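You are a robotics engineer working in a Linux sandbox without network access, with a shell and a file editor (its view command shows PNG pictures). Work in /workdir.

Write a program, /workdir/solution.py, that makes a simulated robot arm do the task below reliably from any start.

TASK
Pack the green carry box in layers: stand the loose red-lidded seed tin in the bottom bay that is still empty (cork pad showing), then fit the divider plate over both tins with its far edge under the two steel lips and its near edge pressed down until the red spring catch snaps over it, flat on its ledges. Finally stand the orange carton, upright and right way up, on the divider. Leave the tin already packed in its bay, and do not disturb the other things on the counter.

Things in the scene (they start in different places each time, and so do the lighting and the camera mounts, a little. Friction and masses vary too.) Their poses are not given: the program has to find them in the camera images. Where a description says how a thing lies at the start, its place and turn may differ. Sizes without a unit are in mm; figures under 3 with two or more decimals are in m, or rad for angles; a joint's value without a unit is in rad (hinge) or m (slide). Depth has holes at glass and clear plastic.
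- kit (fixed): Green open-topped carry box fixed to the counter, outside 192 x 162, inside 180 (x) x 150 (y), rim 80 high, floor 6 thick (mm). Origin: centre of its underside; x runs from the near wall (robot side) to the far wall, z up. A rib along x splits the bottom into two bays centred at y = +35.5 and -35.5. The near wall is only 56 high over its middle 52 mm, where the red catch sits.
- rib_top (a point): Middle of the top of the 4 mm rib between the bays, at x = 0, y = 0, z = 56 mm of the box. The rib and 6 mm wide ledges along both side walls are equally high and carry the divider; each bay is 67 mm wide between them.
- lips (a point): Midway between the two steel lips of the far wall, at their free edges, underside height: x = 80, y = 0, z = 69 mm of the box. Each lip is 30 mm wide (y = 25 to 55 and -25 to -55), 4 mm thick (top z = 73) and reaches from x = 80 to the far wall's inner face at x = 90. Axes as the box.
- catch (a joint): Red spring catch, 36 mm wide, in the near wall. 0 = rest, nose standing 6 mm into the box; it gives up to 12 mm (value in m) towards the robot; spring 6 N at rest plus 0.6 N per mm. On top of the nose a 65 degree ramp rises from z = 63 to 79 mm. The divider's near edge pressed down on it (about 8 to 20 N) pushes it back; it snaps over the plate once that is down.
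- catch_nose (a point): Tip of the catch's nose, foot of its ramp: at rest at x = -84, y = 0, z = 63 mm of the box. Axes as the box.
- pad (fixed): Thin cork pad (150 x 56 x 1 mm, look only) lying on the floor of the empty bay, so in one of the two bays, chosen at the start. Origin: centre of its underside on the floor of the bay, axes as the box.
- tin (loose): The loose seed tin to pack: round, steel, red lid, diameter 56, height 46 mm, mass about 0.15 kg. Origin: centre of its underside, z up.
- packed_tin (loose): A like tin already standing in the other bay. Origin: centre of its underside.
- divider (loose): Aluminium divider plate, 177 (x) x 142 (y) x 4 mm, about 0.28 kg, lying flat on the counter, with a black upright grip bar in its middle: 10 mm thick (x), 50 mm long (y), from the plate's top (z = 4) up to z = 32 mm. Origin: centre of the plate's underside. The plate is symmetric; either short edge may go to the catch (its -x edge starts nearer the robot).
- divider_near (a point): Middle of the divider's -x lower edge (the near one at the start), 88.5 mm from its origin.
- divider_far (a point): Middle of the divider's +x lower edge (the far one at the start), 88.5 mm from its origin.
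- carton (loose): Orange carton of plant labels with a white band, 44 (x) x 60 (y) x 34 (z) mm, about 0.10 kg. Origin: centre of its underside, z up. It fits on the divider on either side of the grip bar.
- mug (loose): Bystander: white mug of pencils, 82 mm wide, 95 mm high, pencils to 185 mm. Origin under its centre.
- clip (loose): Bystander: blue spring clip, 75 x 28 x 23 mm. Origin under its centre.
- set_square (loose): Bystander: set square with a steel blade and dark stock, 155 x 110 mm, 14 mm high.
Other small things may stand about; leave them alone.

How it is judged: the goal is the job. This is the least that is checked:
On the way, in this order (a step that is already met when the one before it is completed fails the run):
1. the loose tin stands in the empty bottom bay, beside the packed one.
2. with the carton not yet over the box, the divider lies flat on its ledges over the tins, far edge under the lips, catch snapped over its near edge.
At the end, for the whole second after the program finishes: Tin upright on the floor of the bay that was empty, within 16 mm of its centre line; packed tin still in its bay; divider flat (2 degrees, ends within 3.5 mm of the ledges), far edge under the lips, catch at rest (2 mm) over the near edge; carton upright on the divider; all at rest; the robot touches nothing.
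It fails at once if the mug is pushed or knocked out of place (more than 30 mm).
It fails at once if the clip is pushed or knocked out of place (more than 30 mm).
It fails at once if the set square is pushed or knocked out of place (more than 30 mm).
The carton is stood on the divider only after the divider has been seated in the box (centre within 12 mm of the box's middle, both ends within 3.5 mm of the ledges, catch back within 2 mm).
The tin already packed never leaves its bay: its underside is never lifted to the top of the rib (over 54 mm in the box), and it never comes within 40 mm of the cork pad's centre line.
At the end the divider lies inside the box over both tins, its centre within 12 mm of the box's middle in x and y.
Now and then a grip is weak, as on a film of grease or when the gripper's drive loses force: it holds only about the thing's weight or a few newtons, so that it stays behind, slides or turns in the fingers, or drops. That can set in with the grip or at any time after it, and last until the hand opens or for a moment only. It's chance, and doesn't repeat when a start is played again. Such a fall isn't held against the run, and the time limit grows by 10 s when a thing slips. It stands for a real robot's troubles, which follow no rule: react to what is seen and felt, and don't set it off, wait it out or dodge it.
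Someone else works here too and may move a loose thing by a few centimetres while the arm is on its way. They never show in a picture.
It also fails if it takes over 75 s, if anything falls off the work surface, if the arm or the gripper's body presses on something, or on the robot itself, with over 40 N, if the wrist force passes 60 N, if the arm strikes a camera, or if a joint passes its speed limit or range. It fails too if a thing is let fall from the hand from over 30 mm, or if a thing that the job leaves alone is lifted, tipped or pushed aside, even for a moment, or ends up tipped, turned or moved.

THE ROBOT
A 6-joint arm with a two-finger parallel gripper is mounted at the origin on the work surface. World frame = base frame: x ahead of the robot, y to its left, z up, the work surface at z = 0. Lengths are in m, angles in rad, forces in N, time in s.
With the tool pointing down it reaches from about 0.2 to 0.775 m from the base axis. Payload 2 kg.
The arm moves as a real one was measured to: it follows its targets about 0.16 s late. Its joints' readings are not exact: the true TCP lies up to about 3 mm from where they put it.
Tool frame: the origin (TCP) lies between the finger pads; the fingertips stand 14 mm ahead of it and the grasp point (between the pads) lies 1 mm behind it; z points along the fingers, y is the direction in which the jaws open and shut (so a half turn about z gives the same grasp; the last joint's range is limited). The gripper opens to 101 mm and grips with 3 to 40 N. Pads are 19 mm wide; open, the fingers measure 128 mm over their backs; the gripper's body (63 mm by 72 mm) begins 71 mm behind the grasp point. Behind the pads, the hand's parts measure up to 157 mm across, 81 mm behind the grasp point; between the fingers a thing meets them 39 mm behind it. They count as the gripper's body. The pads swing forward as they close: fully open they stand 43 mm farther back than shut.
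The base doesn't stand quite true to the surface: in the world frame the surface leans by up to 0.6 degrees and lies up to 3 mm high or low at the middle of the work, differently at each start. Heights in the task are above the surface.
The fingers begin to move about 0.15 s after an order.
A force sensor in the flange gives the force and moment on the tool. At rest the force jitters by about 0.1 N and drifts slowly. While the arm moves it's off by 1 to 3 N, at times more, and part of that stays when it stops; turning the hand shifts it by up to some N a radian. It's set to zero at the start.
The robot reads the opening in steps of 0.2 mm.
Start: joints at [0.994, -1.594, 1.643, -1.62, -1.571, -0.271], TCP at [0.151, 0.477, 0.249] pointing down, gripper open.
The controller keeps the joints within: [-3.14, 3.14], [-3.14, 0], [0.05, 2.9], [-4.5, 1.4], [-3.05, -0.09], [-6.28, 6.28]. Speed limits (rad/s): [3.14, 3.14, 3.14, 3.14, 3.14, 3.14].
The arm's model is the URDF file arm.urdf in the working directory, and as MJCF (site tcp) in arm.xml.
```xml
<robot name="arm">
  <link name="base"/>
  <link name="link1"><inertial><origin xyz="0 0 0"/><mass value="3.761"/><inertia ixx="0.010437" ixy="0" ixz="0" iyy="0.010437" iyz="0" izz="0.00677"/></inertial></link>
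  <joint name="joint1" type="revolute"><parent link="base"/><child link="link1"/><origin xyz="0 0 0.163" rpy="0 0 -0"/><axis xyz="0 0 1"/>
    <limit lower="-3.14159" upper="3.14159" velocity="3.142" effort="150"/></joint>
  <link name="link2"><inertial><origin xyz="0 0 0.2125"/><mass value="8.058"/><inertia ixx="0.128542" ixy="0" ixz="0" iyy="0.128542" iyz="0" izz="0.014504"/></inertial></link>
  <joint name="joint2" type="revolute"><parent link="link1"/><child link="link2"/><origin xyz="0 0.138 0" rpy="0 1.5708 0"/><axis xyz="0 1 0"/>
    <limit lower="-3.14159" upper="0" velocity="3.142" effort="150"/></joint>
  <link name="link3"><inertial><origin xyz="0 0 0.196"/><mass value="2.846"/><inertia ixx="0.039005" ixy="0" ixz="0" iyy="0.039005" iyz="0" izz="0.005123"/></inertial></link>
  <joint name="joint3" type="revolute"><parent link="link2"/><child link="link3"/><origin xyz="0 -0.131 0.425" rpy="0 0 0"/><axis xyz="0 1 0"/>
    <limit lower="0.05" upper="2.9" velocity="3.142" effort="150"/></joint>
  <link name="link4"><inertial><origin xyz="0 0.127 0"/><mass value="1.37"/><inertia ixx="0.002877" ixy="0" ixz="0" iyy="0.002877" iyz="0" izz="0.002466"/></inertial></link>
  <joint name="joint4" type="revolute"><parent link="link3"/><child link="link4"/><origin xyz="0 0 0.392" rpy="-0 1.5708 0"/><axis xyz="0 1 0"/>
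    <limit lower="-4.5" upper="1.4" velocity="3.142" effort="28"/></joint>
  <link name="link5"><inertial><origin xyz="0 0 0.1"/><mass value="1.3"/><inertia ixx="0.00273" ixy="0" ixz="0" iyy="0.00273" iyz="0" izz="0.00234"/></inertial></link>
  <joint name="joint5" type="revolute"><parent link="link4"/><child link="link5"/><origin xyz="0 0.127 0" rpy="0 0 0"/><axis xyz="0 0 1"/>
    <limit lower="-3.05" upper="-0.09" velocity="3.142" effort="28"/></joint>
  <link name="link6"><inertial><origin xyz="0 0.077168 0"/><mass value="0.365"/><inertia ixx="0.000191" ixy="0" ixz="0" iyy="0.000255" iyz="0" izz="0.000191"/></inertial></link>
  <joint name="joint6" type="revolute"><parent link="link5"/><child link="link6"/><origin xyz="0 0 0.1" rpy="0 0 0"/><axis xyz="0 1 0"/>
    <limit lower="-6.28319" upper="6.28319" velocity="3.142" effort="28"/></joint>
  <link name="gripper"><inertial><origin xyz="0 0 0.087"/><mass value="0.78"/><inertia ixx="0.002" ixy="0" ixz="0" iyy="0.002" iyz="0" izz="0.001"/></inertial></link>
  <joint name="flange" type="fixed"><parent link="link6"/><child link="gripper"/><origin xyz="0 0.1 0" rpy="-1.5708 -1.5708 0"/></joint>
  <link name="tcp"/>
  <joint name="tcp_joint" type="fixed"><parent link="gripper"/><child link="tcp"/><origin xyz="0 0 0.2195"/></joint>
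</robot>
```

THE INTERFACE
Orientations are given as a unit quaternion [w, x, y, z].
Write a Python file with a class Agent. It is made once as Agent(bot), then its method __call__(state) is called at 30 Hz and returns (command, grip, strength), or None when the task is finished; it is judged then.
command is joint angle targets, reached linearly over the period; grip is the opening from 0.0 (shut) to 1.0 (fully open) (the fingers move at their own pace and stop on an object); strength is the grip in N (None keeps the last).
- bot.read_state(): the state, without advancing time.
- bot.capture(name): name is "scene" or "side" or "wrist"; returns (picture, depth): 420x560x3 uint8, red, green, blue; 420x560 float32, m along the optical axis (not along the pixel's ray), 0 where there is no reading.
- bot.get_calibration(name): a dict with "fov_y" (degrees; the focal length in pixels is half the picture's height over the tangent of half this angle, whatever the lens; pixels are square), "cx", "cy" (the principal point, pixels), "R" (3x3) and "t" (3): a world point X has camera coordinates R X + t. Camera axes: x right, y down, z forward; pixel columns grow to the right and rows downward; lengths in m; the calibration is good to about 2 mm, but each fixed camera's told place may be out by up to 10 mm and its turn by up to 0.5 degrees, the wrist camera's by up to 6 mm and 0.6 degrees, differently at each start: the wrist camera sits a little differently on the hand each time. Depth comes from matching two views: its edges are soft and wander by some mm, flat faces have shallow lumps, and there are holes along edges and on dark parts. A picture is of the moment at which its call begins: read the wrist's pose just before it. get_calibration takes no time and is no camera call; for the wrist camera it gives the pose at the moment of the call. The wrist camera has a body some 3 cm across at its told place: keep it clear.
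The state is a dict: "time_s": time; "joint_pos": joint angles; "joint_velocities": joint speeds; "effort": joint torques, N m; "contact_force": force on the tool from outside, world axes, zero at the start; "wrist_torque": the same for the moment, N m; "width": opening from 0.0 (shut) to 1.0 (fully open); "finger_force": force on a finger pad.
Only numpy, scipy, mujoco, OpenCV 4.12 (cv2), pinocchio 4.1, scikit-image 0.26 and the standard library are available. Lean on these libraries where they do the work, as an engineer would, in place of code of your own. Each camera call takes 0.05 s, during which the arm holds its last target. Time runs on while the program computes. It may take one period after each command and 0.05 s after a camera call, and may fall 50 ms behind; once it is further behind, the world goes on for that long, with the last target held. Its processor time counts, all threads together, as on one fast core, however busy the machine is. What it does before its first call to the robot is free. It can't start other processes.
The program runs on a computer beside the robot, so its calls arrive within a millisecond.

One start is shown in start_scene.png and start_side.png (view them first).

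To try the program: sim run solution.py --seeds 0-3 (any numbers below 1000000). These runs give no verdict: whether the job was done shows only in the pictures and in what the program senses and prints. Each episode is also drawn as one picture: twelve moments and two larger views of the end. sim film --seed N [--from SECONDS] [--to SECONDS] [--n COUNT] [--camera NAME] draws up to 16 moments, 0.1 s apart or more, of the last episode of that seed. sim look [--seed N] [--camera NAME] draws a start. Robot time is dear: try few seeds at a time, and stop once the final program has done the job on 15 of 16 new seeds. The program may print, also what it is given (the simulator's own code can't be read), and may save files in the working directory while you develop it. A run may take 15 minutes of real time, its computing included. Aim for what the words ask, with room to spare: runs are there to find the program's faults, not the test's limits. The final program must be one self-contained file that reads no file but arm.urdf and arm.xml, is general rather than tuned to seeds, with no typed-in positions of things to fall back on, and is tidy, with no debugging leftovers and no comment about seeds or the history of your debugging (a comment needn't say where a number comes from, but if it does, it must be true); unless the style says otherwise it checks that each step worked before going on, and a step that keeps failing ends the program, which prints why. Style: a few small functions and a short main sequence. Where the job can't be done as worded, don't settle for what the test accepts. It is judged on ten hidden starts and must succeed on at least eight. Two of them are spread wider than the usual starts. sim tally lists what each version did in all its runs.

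```bash
cd /workdir; ls -la; cat arm.xml; sim --help; nproc
```

View /workdir/start_scene.png

View /workdir/start_side.png

```text
total 644
drwxr-xr-x  3 agent agent   4096 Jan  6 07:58 .
drwxr-xr-x 23 root  root    4096 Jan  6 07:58 ..
-rw-r--r--  1 agent agent   2854 Jan  1  1970 arm.urdf
-rw-r--r--  1 agent agent   1909 Jan  1  1970 arm.xml
drwxr-xr-x  2 agent agent   4096 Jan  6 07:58 pics
-rw-r--r--  1 agent agent 327867 Jan  1  1970 start_scene.png
-rw-r--r--  1 agent agent 304546 Jan  1  1970 start_side.png
<mujoco model="arm">
  <compiler angle="radian" eulerseq="XYZ"/>
  <worldbody>
    <body name="link1" pos="0 0 0.163" euler="0 0 -0">
      <joint name="joint1" axis="0 0 1" range="-3.14159 3.14159" armature="2.91"/>
      <inertial pos="0 0 0" mass="3.761" fullinertia="0.010437 0.010437 0.00677 0 0 0"/>
      <body name="link2" pos="0 0.138 0" euler="0 1.5708 0">
        <joint name="joint2" axis="0 1 0" range="-3.14159 0" armature="2.91"/>
        <inertial pos="0 0 0.2125" mass="8.058" fullinertia="0.128542 0.128542 0.014504 0 0 0"/>
        <body name="link3" pos="0 -0.131 0.425" euler="0 0 0">
          <joint name="joint3" axis="0 1 0" range="0.05 2.9" armature="2.58"/>
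          <inertial pos="0 0 0.196" mass="2.846" fullinertia="0.039005 0.039005 0.005123 0 0 0"/>
          <body name="link4" pos="0 0 0.392" euler="-0 1.5708 0">
            <joint name="joint4" axis="0 1 0" range="-4.5 1.4" armature="0.302"/>
            <inertial pos="0 0.127 0" mass="1.37" fullinertia="0.002877 0.002877 0.002466 0 0 0"/>
            <body name="link5" pos="0 0.127 0" euler="0 0 0">
              <joint name="joint5" axis="0 0 1" range="-3.05 -0.09" armature="0.297"/>
              <inertial pos="0 0 0.1" mass="1.3" fullinertia="0.00273 0.00273 0.00234 0 0 0"/>
              <body name="link6" pos="0 0 0.1" euler="0 0 0">
                <joint name="joint6" axis="0 1 0" range="-6.28319 6.28319" armature="0.292"/>
                <inertial pos="0 0.077168 0" mass="0.365" fullinertia="0.000191 0.000255 0.000191 0 0 0"/>
                <body name="gripper" pos="0 0.1 0" euler="-1.5708 -1.5708 0">
                  <inertial pos="0 0 0.087" mass="0.78" diaginertia="0.002 0.002 0.001"/>
                  <site name="tcp" pos="0 0 0.2195"/>
                </body>
              </body>
            </body>
          </body>
        </body>
      </body>
    </body>
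  </worldbody>
</mujoco>usage: sim [-h] {run,look,film,tally} ...

positional arguments:
  {run,look,film,tally}

options:
  -h, --help            show this help message and exit
4
```

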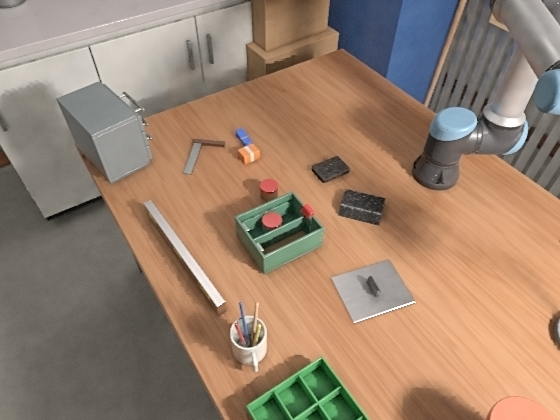

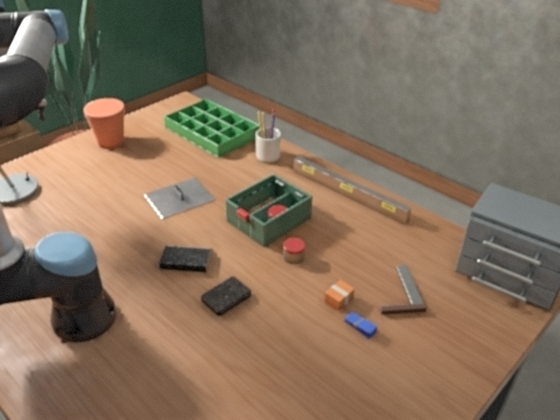

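```bash
cd /workdir; for c in run look film tally; do sim $c --help; done; ls pics; python -V; for s in 1 2 3 4; do sim look --seed $s; done
```

```text
usage: sim run [-h] [--seeds SEEDS] [--film] program

positional arguments:
  program

options:
  -h, --help     show this help message and exit
  --seeds SEEDS
  --film
usage: sim look [-h] [--seed SEED] [--camera CAMERA]

options:
  -h, --help       show this help message and exit
  --seed SEED
  --camera CAMERA
usage: sim film [-h] [--seed SEED] [--from START] [--to STOP] [--n N]
                [--camera CAMERA]

options:
  -h, --help       show this help message and exit
  --seed SEED
  --from START
  --to STOP
  --n N
  --camera CAMERA
usage: sim tally [-h] [program]

positional arguments:
  program

options:
  -h, --help  show this help message and exit
Python 3.13.15
picture: /workdir/pics/look_1.png
picture: /workdir/pics/look_2.png
picture: /workdir/pics/look_3.png
picture: /workdir/pics/look_4.png
```

View /workdir/pics/look_1.png

View /workdir/pics/look_2.png

View /workdir/pics/look_3.png

View /workdir/pics/look_4.png

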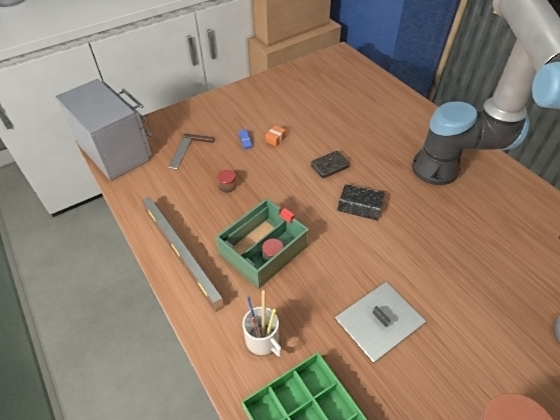

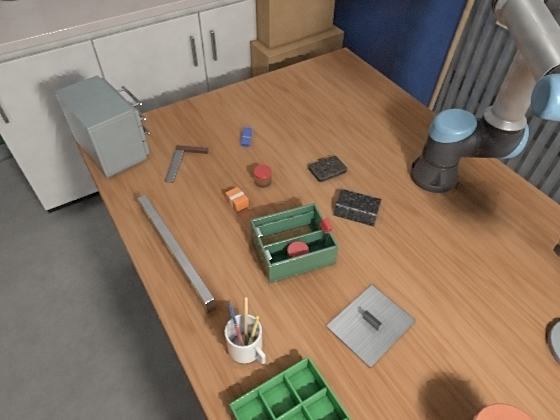

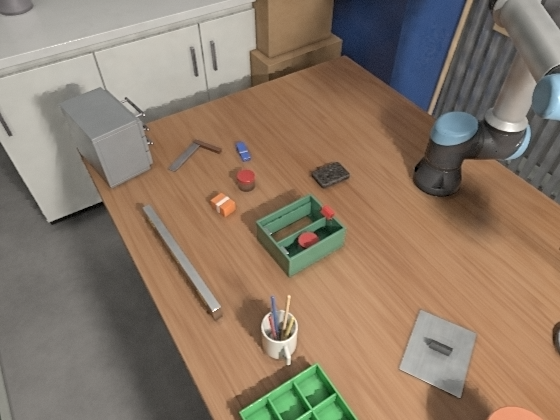

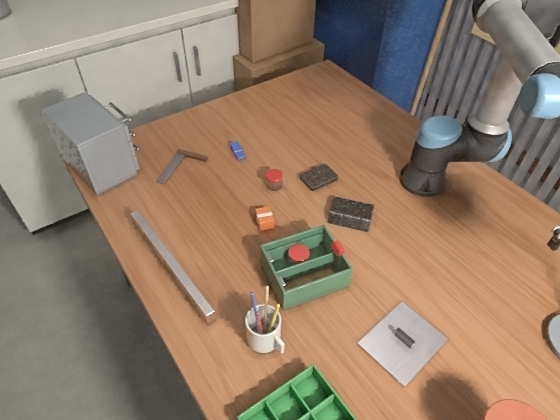

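```bash
mkdir -p /workdir/dev && cd /workdir && cat > dev/probe.py <<'EOF'
import numpy as np, pickle, mujoco, time
class Agent:
    def __init__(s, bot):
        s.bot=bot
        st=bot.read_state(); print(st)
        out={'st':st}
        for n in ['scene','side','wrist']:
            c=bot.get_calibration(n); print(n,c)
            out[n]=(c,)+tuple(bot.capture(n))
        pickle.dump(out,open('/workdir/dev/probe0.pkl','wb'))
    def __call__(s,state):
        return None
EOF
sim run dev/probe.py --seeds 1; ls dev pics
```

```text
seed 1: ran (1.66 s, 0.21 s of it while the program computed)
  peaks (forces smoothed over 0.04 s; joint_speed as a share of its limit): {'wrist_N': 0.02, 'joint_speed': 0.0}
  printed:
    {'time_s': 0.0, 'joint_pos': array([ 0.993708, -1.593888,  1.6434  , -1.620312, -1.570788, -0.271296]), 'joint_velocities': array([-2.79621525e-04,  2.41112010e-05, -1.09794819e-03,  1.05977439e-04,
            1.24901734e-03,  1.38716672e-03]), 'effort': array([-2.24659070e-01, -2.13653468e+01, -2.25310673e+01, -2.41633613e+00,
           -5.67784951e-04,  3.96514200e-03]), 'contact_force': array([0., 0., 0.]), 'wrist_torque': array([0.0084839 , 0.00565561, 0.00319683]), 'finger_force': 0.0, 'width': 1.000327380952381}
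    scene {'fov_y': 50.82517586749864, 'cx': 277.1346391298154, 'cy': 215.3682892564684, 'R': array([[-0.84322985,  0.53750437, -0.00724376],
           [ 0.41702531,  0.6456021 , -0.63975607],
           [-0.33919509, -0.54248224, -0.76854389]]), 't': array([ 0.520694  , -0.16084598,  1.44181673])}
    side {'fov_y': 41.19689206684492, 'cx': 267.6144833539843, 'cy': 208.68785014226486, 'R': array([[ 0.71989375, -0.69398358, -0.01182249],
           [-0.43430117, -0.43709853, -0.78760864],
           [ 0.54141987,  0.57212907, -0.61606238]]), 't': array([-0.43315863,  0.26412112,  1.34827482])}
    wrist {'fov_y': 70.96993314542587, 'cx': 290.292012359851, 'cy': 208.4927267516227, 'R': array([[ 0.95346601, -0.30149894,  0.00097971],
           [-0.27858366, -0.87974637,  0.38527582],
           [-0.11529836, -0.36762033, -0.92280094]]), 't': array([-0.01140433,  0.38376534,  0.6031161 ])}
1 run
dev:
probe.py
probe0.pkl

pics:
look_1.png
look_2.png
look_3.png
look_4.png
```

```bash
cd /workdir && cat > dev/v0.py <<'EOF'
import pickle,numpy as np,cv2,mujoco
np.set_printoptions(precision=4,suppress=True)
o=pickle.load(open('dev/probe0.pkl','rb'))
m=mujoco.MjModel.from_xml_path('arm.xml');d=mujoco.MjData(m)
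d.qpos[:]=o['st']['joint_pos'];mujoco.mj_kinematics(m,d)
p=d.site_xpos[0];R=d.site_xmat[0].reshape(3,3);print(p,R)
for n in ['scene','side','wrist']:
    c=o[n][0];print(n,-c['R'].T@c['t'])
c=o['wrist'][0]
print(R.T@(-c['R'].T@c['t']-p)); print(R.T@c['R'].T)
rows=[]
for n in ['scene','side','wrist']:
    c,im,dep=o[n]
    f=210/np.tan(np.radians(c['fov_y'])/2)
    v,u=np.mgrid[:420,:560]
    P=np.stack([(u-c['cx'])/f*dep,(v-c['cy'])/f*dep,dep],-1)
    W=(P-c['t'])@c['R']
    z=cv2.applyColorMap(np.clip((W[...,2]+.02)/.12*255,0,255).astype(np.uint8),cv2.COLORMAP_TURBO);z[dep==0]=0
    rows.append(np.hstack([im[...,::-1],z]))
cv2.imwrite('dev/v.png',np.vstack(rows))
EOF
python dev/v0.py
```

View /workdir/dev/v.png

```text
[0.1505 0.4768 0.249 ] [[ 0.301   0.9536 -0.    ]
 [ 0.9536 -0.301   0.    ]
 [-0.     -0.     -1.    ]]
scene [0.9952 0.6061 1.009 ]
side [-0.3034 -0.9565  1.0335]
wrist [0.1873 0.5559 0.4087]
[ 0.0865  0.0113 -0.1597]
[[-0.0005 -0.9228 -0.3853]
 [ 1.     -0.0008  0.0007]
 [-0.001  -0.3853  0.9228]]
```

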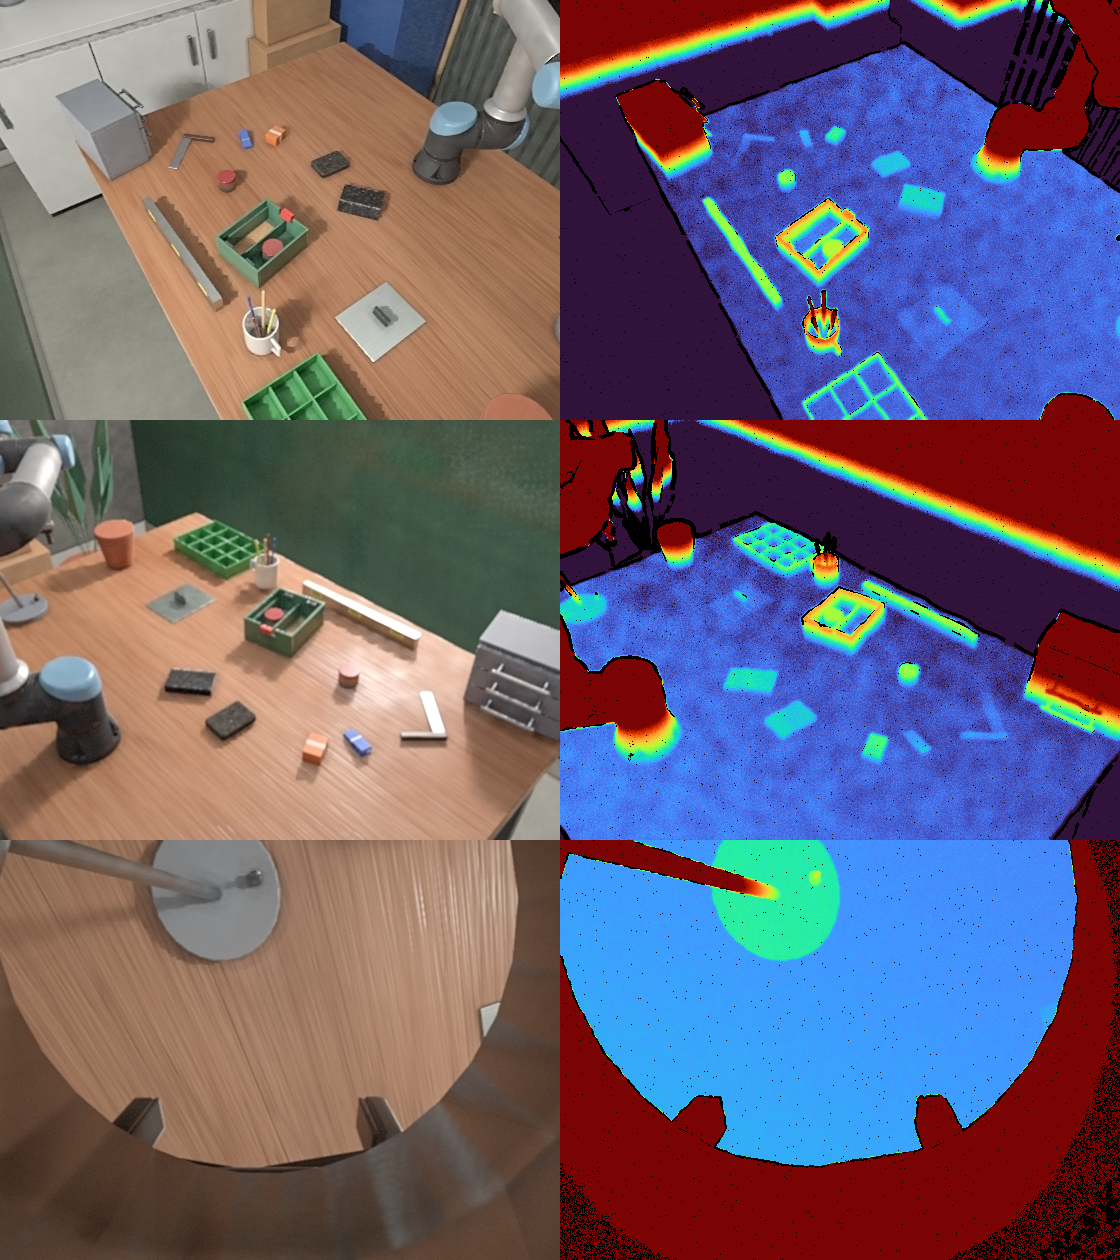

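```bash
cd /workdir && cat >> dev/v0.py <<'EOF'
for uv in [(280,340),(280,400),(20,200),(540,200),(100,350),(450,350),(150,265),(375,265),(215,60),(20,5),(280,200)]:
    print(uv,dep[uv[1],uv[0]],W[uv[1],uv[0]], R.T@(W[uv[1],uv[0]]-p))
EOF
python dev/v0.py; sim look --seed 2 --camera wrist; sim look --seed 3 --camera side
```

```text
[0.1505 0.4768 0.249 ] [[ 0.301   0.9536 -0.    ]
 [ 0.9536 -0.301   0.    ]
 [-0.     -0.     -1.    ]]
scene [0.9952 0.6061 1.009 ]
side [-0.3034 -0.9565  1.0335]
wrist [0.1873 0.5559 0.4087]
[ 0.0865  0.0113 -0.1597]
[[-0.0005 -0.9228 -0.3853]
 [ 1.     -0.0008  0.0007]
 [-0.001  -0.3853  0.9228]]
(280, 340) 0.082355276 [0.1648 0.4941 0.3469] [ 0.0208  0.0084 -0.0979]
(280, 400) 0.061795905 [0.1669 0.4985 0.3672] [ 0.0256  0.0091 -0.1182]
(20, 200) 0.0 [0.1873 0.5559 0.4087] [ 0.0865  0.0113 -0.1597]
(540, 200) 0.05190057 [0.2237 0.5249 0.3603] [ 0.0679  0.0553 -0.1113]
(100, 350) 0.062262446 [0.1335 0.5188 0.3627] [ 0.0349 -0.0289 -0.1138]
(450, 350) 0.05528261 [0.2021 0.5032 0.368 ] [ 0.0407  0.0413 -0.119 ]
(150, 265) 0.14149317 [0.0992 0.5003 0.2885] [ 0.007  -0.056  -0.0395]
(375, 265) 0.13957554 [0.202  0.4689 0.2903] [ 0.008   0.0515 -0.0413]
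(215, 60) 0.34095478 [0.1128 0.608  0.0278] [ 0.1138 -0.0755  0.2212]
(20, 5) 0.14516881 [0.0715 0.6309 0.236 ] [ 0.1232 -0.1217  0.013 ]
(280, 200) 0.43281215 [0.1265 0.4123 0.0045] [-0.0687 -0.0035  0.2445]
picture: /workdir/pics/look_5.png
picture: /workdir/pics/look_6.png
```

View /workdir/pics/look_5.png

View /workdir/pics/look_6.png

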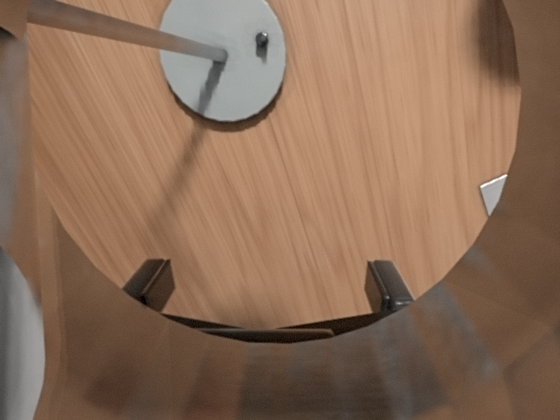

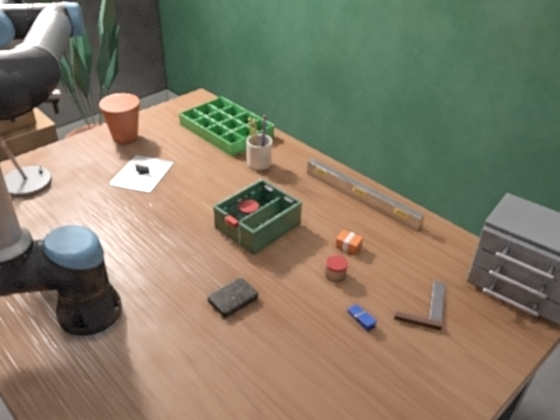

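```bash
cd /workdir && cat > dev/lib0.py <<'EOF'
import numpy as np, cv2, mujoco
from scipy.spatial.transform import Rotation as Rot
class View:
    def __init__(s,c,im,dep):
        s.c=c;s.im=im;s.dep=dep
        f=s.f=210/np.tan(np.radians(c['fov_y'])/2)
        v,u=np.mgrid[:420,:560]
        P=np.stack([(u-c['cx'])/f*dep,(v-c['cy'])/f*dep,dep],-1)
        s.W=W=(P-c['t'])@c['R']
        s.ok=dep>0
        r=np.hypot(W[...,0],W[...,1])
        s.work=s.ok&(r>.18)&(r<.85)&(W[...,0]>0)
        p=W[::4,::4][s.work[::4,::4]]
        pl=np.zeros(3)
        A=np.c_[p[:,:2],np.ones(len(p))]
        for tol in (.02,.008,.004,.003):
            k=abs(p[:,2]-A@pl)<tol
            if k.sum()>50: pl=np.linalg.lstsq(A[k],p[k,2],rcond=None)[0]
        s.pl=pl
        s.h=W[...,2]-(W[...,:2]@pl[:2]+pl[2])
        s.hsv=cv2.cvtColor(im,cv2.COLOR_RGB2HSV)
    def blobs(s,m,minn=15):
        n,lab,st,_=cv2.connectedComponentsWithStats((m&s.work).astype(np.uint8))
        for i in range(1,n):
            if st[i,4]>=minn:
                k=lab==i
                c,sz,a=cv2.minAreaRect(s.W[k][:,:2].astype(np.float32))
                yield np.array(c),np.array(sz),a,np.median(s.h[k]),np.median(s.hsv[k],0),st[i,4]
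EOF
cat > dev/v1.py <<'EOF'
import pickle,sys;sys.path.insert(0,'dev')
from lib0 import *
np.set_printoptions(precision=3,suppress=True)
o=pickle.load(open('dev/probe0.pkl','rb'))
for n in ['scene','side']:
    v=View(*o[n]);print(n,v.pl)
    H,S,V=[v.hsv[...,i].astype(int) for i in range(3)]
    print('table',np.percentile(v.hsv[v.work&(abs(v.h)<.003)],[2,50,98],axis=0))
    for nm,m in dict(green=(H>40)&(H<95)&(S>50)&(v.h>.06),red=((H<6)|(H>165))&(S>90)&(v.h>.03),orange=(H>5)&(H<22)&(S>150)&(v.h>.02),grey=(S<50)&(v.h<.012)&(v.h>-.01),raised=v.h>.012).items():
        for b in v.blobs(m): print(' ',nm,*b)
EOF
python dev/v1.py
```

```text
scene [-0.006  0.003 -0.006]
table [[ 11.  11. 109.]
 [ 12. 118. 170.]
 [ 47. 129. 195.]]
  green [ 0.656 -0.075] [0.199 0.069] 16.751392364501953 0.07007364712009677 [61. 70. 90.] 373
  green [0.548 0.003] [0.051 0.015] 83.7201919555664 0.06939760535761508 [ 70.  73. 146.] 57
  green [0.586 0.04 ] [0.074 0.003] 13.144034385681152 0.07458473739234614 [44. 66. 94.] 21
  green [0.693 0.065] [0.056 0.004] 11.908668518066406 0.0750855400209768 [45. 67. 89.] 23
  green [0.72  0.042] [0.017 0.033] 13.814411163330078 0.06776765632529697 [ 63.  52. 158.] 28
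  red [ 0.611 -0.308] [0.068 0.051] 59.1244010925293 0.04497215201254699 [  2. 143. 175.] 201
  red [ 0.542 -0.066] [0.072 0.034] 55.1341667175293 0.07305484968621248 [  2. 145. 228.] 118
  red [0.641 0.005] [0.051 0.052] 17.445966720581055 0.052522228198775917 [  1. 114. 186.] 232
  orange [ 0.389 -0.392] [0.021 0.04 ] 32.79164123535156 0.02959211112060176 [ 11. 159. 229.] 57
  grey [ 0.458 -0.47 ] [0.109 0.037] 64.35903930664062 0.0034536190996595295 [163.  41. 137.] 45
  grey [ 0.643 -0.546] [0.071 0.012] 49.92608642578125 0.0061603851146496335 [ 14.  26. 130.] 43
  grey [0.338 0.013] [0.014 0.112] 40.01774597167969 0.009213163172928859 [16.  22.5 74. ] 106
  grey [0.513 0.312] [0.179 0.144] 1.9985911846160889 0.003495588719005624 [ 47.   9. 189.] 3548
  grey [0.177 0.569] [0.045 0.006] 46.703426361083984 0.007536086692362377 [  9.  33. 124.] 29
  raised [0.171 0.247] [0.247 0.079] 51.12798309326172 0.5900740760879692 [ 25.  13. 171.] 3147
  raised [ 0.363 -0.415] [0.087 0.06 ] 29.772117614746094 0.03062281936900344 [ 11. 138. 214.] 247
  raised [ 0.455 -0.461] [0.08  0.029] 74.58070373535156 0.016743353470665905 [113. 106. 193.] 117
  raised [ 0.61  -0.567] [0.02  0.031] 63.51176452636719 0.01376257126809521 [ 11.   86.  104.5] 22
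  raised [ 0.568 -0.533] [0.013 0.044] 36.67786407470703 0.013383771912928458 [ 11. 100. 109.] 18
  raised [ 0.285 -0.198] [0.085 0.116] 86.40752410888672 0.019547792344152985 [14. 42. 78.] 572
  raised [ 0.608 -0.317] [0.092 0.056] 65.49787902832031 0.04032347765429528 [  3. 139. 169.] 312
  raised [ 0.301 -0.017] [0.104 0.13 ] 38.250247955322266 0.02303740080465866 [20. 15. 66.] 974
  raised [ 0.626 -0.055] [0.25  0.216] 11.874916076660156 0.0500730808404366 [ 47.  76. 114.] 4023
  raised [ 0.835 -0.061] [0.033 0.267] 1.2030130624771118 0.04714124860983167 [ 24.  19. 165.] 608
  raised [0.773 0.169] [0.181 0.092] 61.07062911987305 0.06414972226128926 [ 18.  43. 183.] 1360
  raised [0.508 0.309] [0.024 0.054] 4.95651388168335 0.02424774960373583 [38. 10. 95.] 157
  raised [0.17  0.563] [0.047 0.006] 38.73915100097656 0.01608851332908496 [  8.    8.  129.5] 46
  raised [0.741 0.389] [0.1   0.182] 0.9351766705513 0.03187246349007593 [ 63. 106. 164.] 1011
  raised [0.453 0.624] [0.086 0.175] 56.92116165161133 0.1391100102493976 [  9. 128. 179.] 1373
side [-0.012 -0.001 -0.003]
table [[  9.  43. 129.]
 [ 11.  96. 204.]
 [ 12. 122. 248.]]
  green [0.636 0.046] [0.167 0.022] 6.853689670562744 0.06513564023921842 [63. 69. 73.] 113
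  green [ 0.731 -0.01 ] [0.014 0.042] 11.319967269897461 0.06491378454458484 [67. 65. 78.] 35
  green [ 0.561 -0.101] [0.011 0.044] 14.219941139221191 0.06784048028148294 [46. 73. 79.] 51
  red [0.634 0.011] [0.066 0.053] 61.78973388671875 0.05042815838186447 [  1. 111. 211.] 178
  red [ 0.547 -0.053] [0.045 0.026] 76.021728515625 0.07206522012953305 [  2. 147. 168.] 63
  orange [0.467 0.627] [0.062 0.108] 35.79079818725586 0.08320429157512942 [  8. 167. 125.] 660
  orange [ 0.333 -0.423] [0.008 0.041] 20.846527099609375 0.023684589449573818 [  9. 181. 147.] 45
  grey [0.51  0.306] [0.18  0.143] 1.6688206195831299 0.0046719228930269955 [ 53.   11.  149.5] 1158
  grey [0.162 0.562] [0.073 0.017] 34.829463958740234 0.009408414077828973 [  7.   31.5 139. ] 32
  grey [ 0.719 -0.03 ] [0.026 0.016] 32.522804260253906 0.006181342095477495 [45.5 45.  98. ] 18
  grey [ 0.653 -0.398] [0.353 0.18 ] 51.844512939453125 -0.0004321499229538667 [ 10.  42. 252.] 2188
  grey [ 0.463 -0.458] [0.096 0.057] 69.63668060302734 0.000978245504663489 [139.  39. 195.] 248
  grey [ 0.562 -0.525] [0.019 0.034] 74.03089141845703 0.009101924279733716 [ 10.  36. 226.] 41
  raised [0.221 0.44 ] [0.641 0.183] 65.83549499511719 0.5925220577746295 [ 18.   8. 147.] 2572
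  raised [0.258 0.595] [0.383 0.036] 68.77822875976562 0.30368947842484795 [12.  56.  76.5] 96
  raised [0.486 0.636] [0.097 0.116] 51.054813385009766 0.10566467591244073 [  8. 161. 131.] 1223
  raised [0.743 0.318] [0.093 0.345] 16.100303649902344 0.04063562623771858 [ 23.  77. 149.] 1449
  raised [0.134 0.642] [0.223 0.135] 73.01801300048828 0.02032795843441971 [115.  10. 150.] 1117
  raised [ 0.688 -0.008] [0.28  0.331] 83.01531982421875 0.04623100397589289 [ 30.  74. 103.] 4089
  raised [0.521 0.32 ] [0.077 0.037] 85.57262420654297 0.02031411101219331 [ 39.  10. 107.] 102
  raised [ 0.614 -0.297] [0.092 0.059] 30.407176971435547 0.04033469810234981 [  5.   57.  239.5] 416
  raised [ 0.3   -0.016] [0.096 0.133] 39.087772369384766 0.023532148888023553 [11. 17. 92.] 1059
  raised [ 0.282 -0.198] [0.086 0.112] 84.88816833496094 0.019706981409527154 [12. 37. 94.] 1053
  raised [ 0.366 -0.404] [0.085 0.049] 26.967269897460938 0.030889202871995782 [ 10. 104. 248.] 532
  raised [ 0.561 -0.542] [0.016 0.042] 39.953529357910156 0.01379749431185812 [ 10.  27. 231.] 54
  raised [ 0.607 -0.587] [0.011 0.014] 34.52522277832031 0.013385495953086607 [  9.  22. 200.] 16
  raised [ 0.447 -0.468] [0.063 0.026] 75.94493103027344 0.01503681130566352 [114.  88. 239.] 152
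  raised [ 0.591 -0.577] [0.011 0.019] 29.541784286499023 0.012971675943341804 [  9.  32. 159.] 18
```

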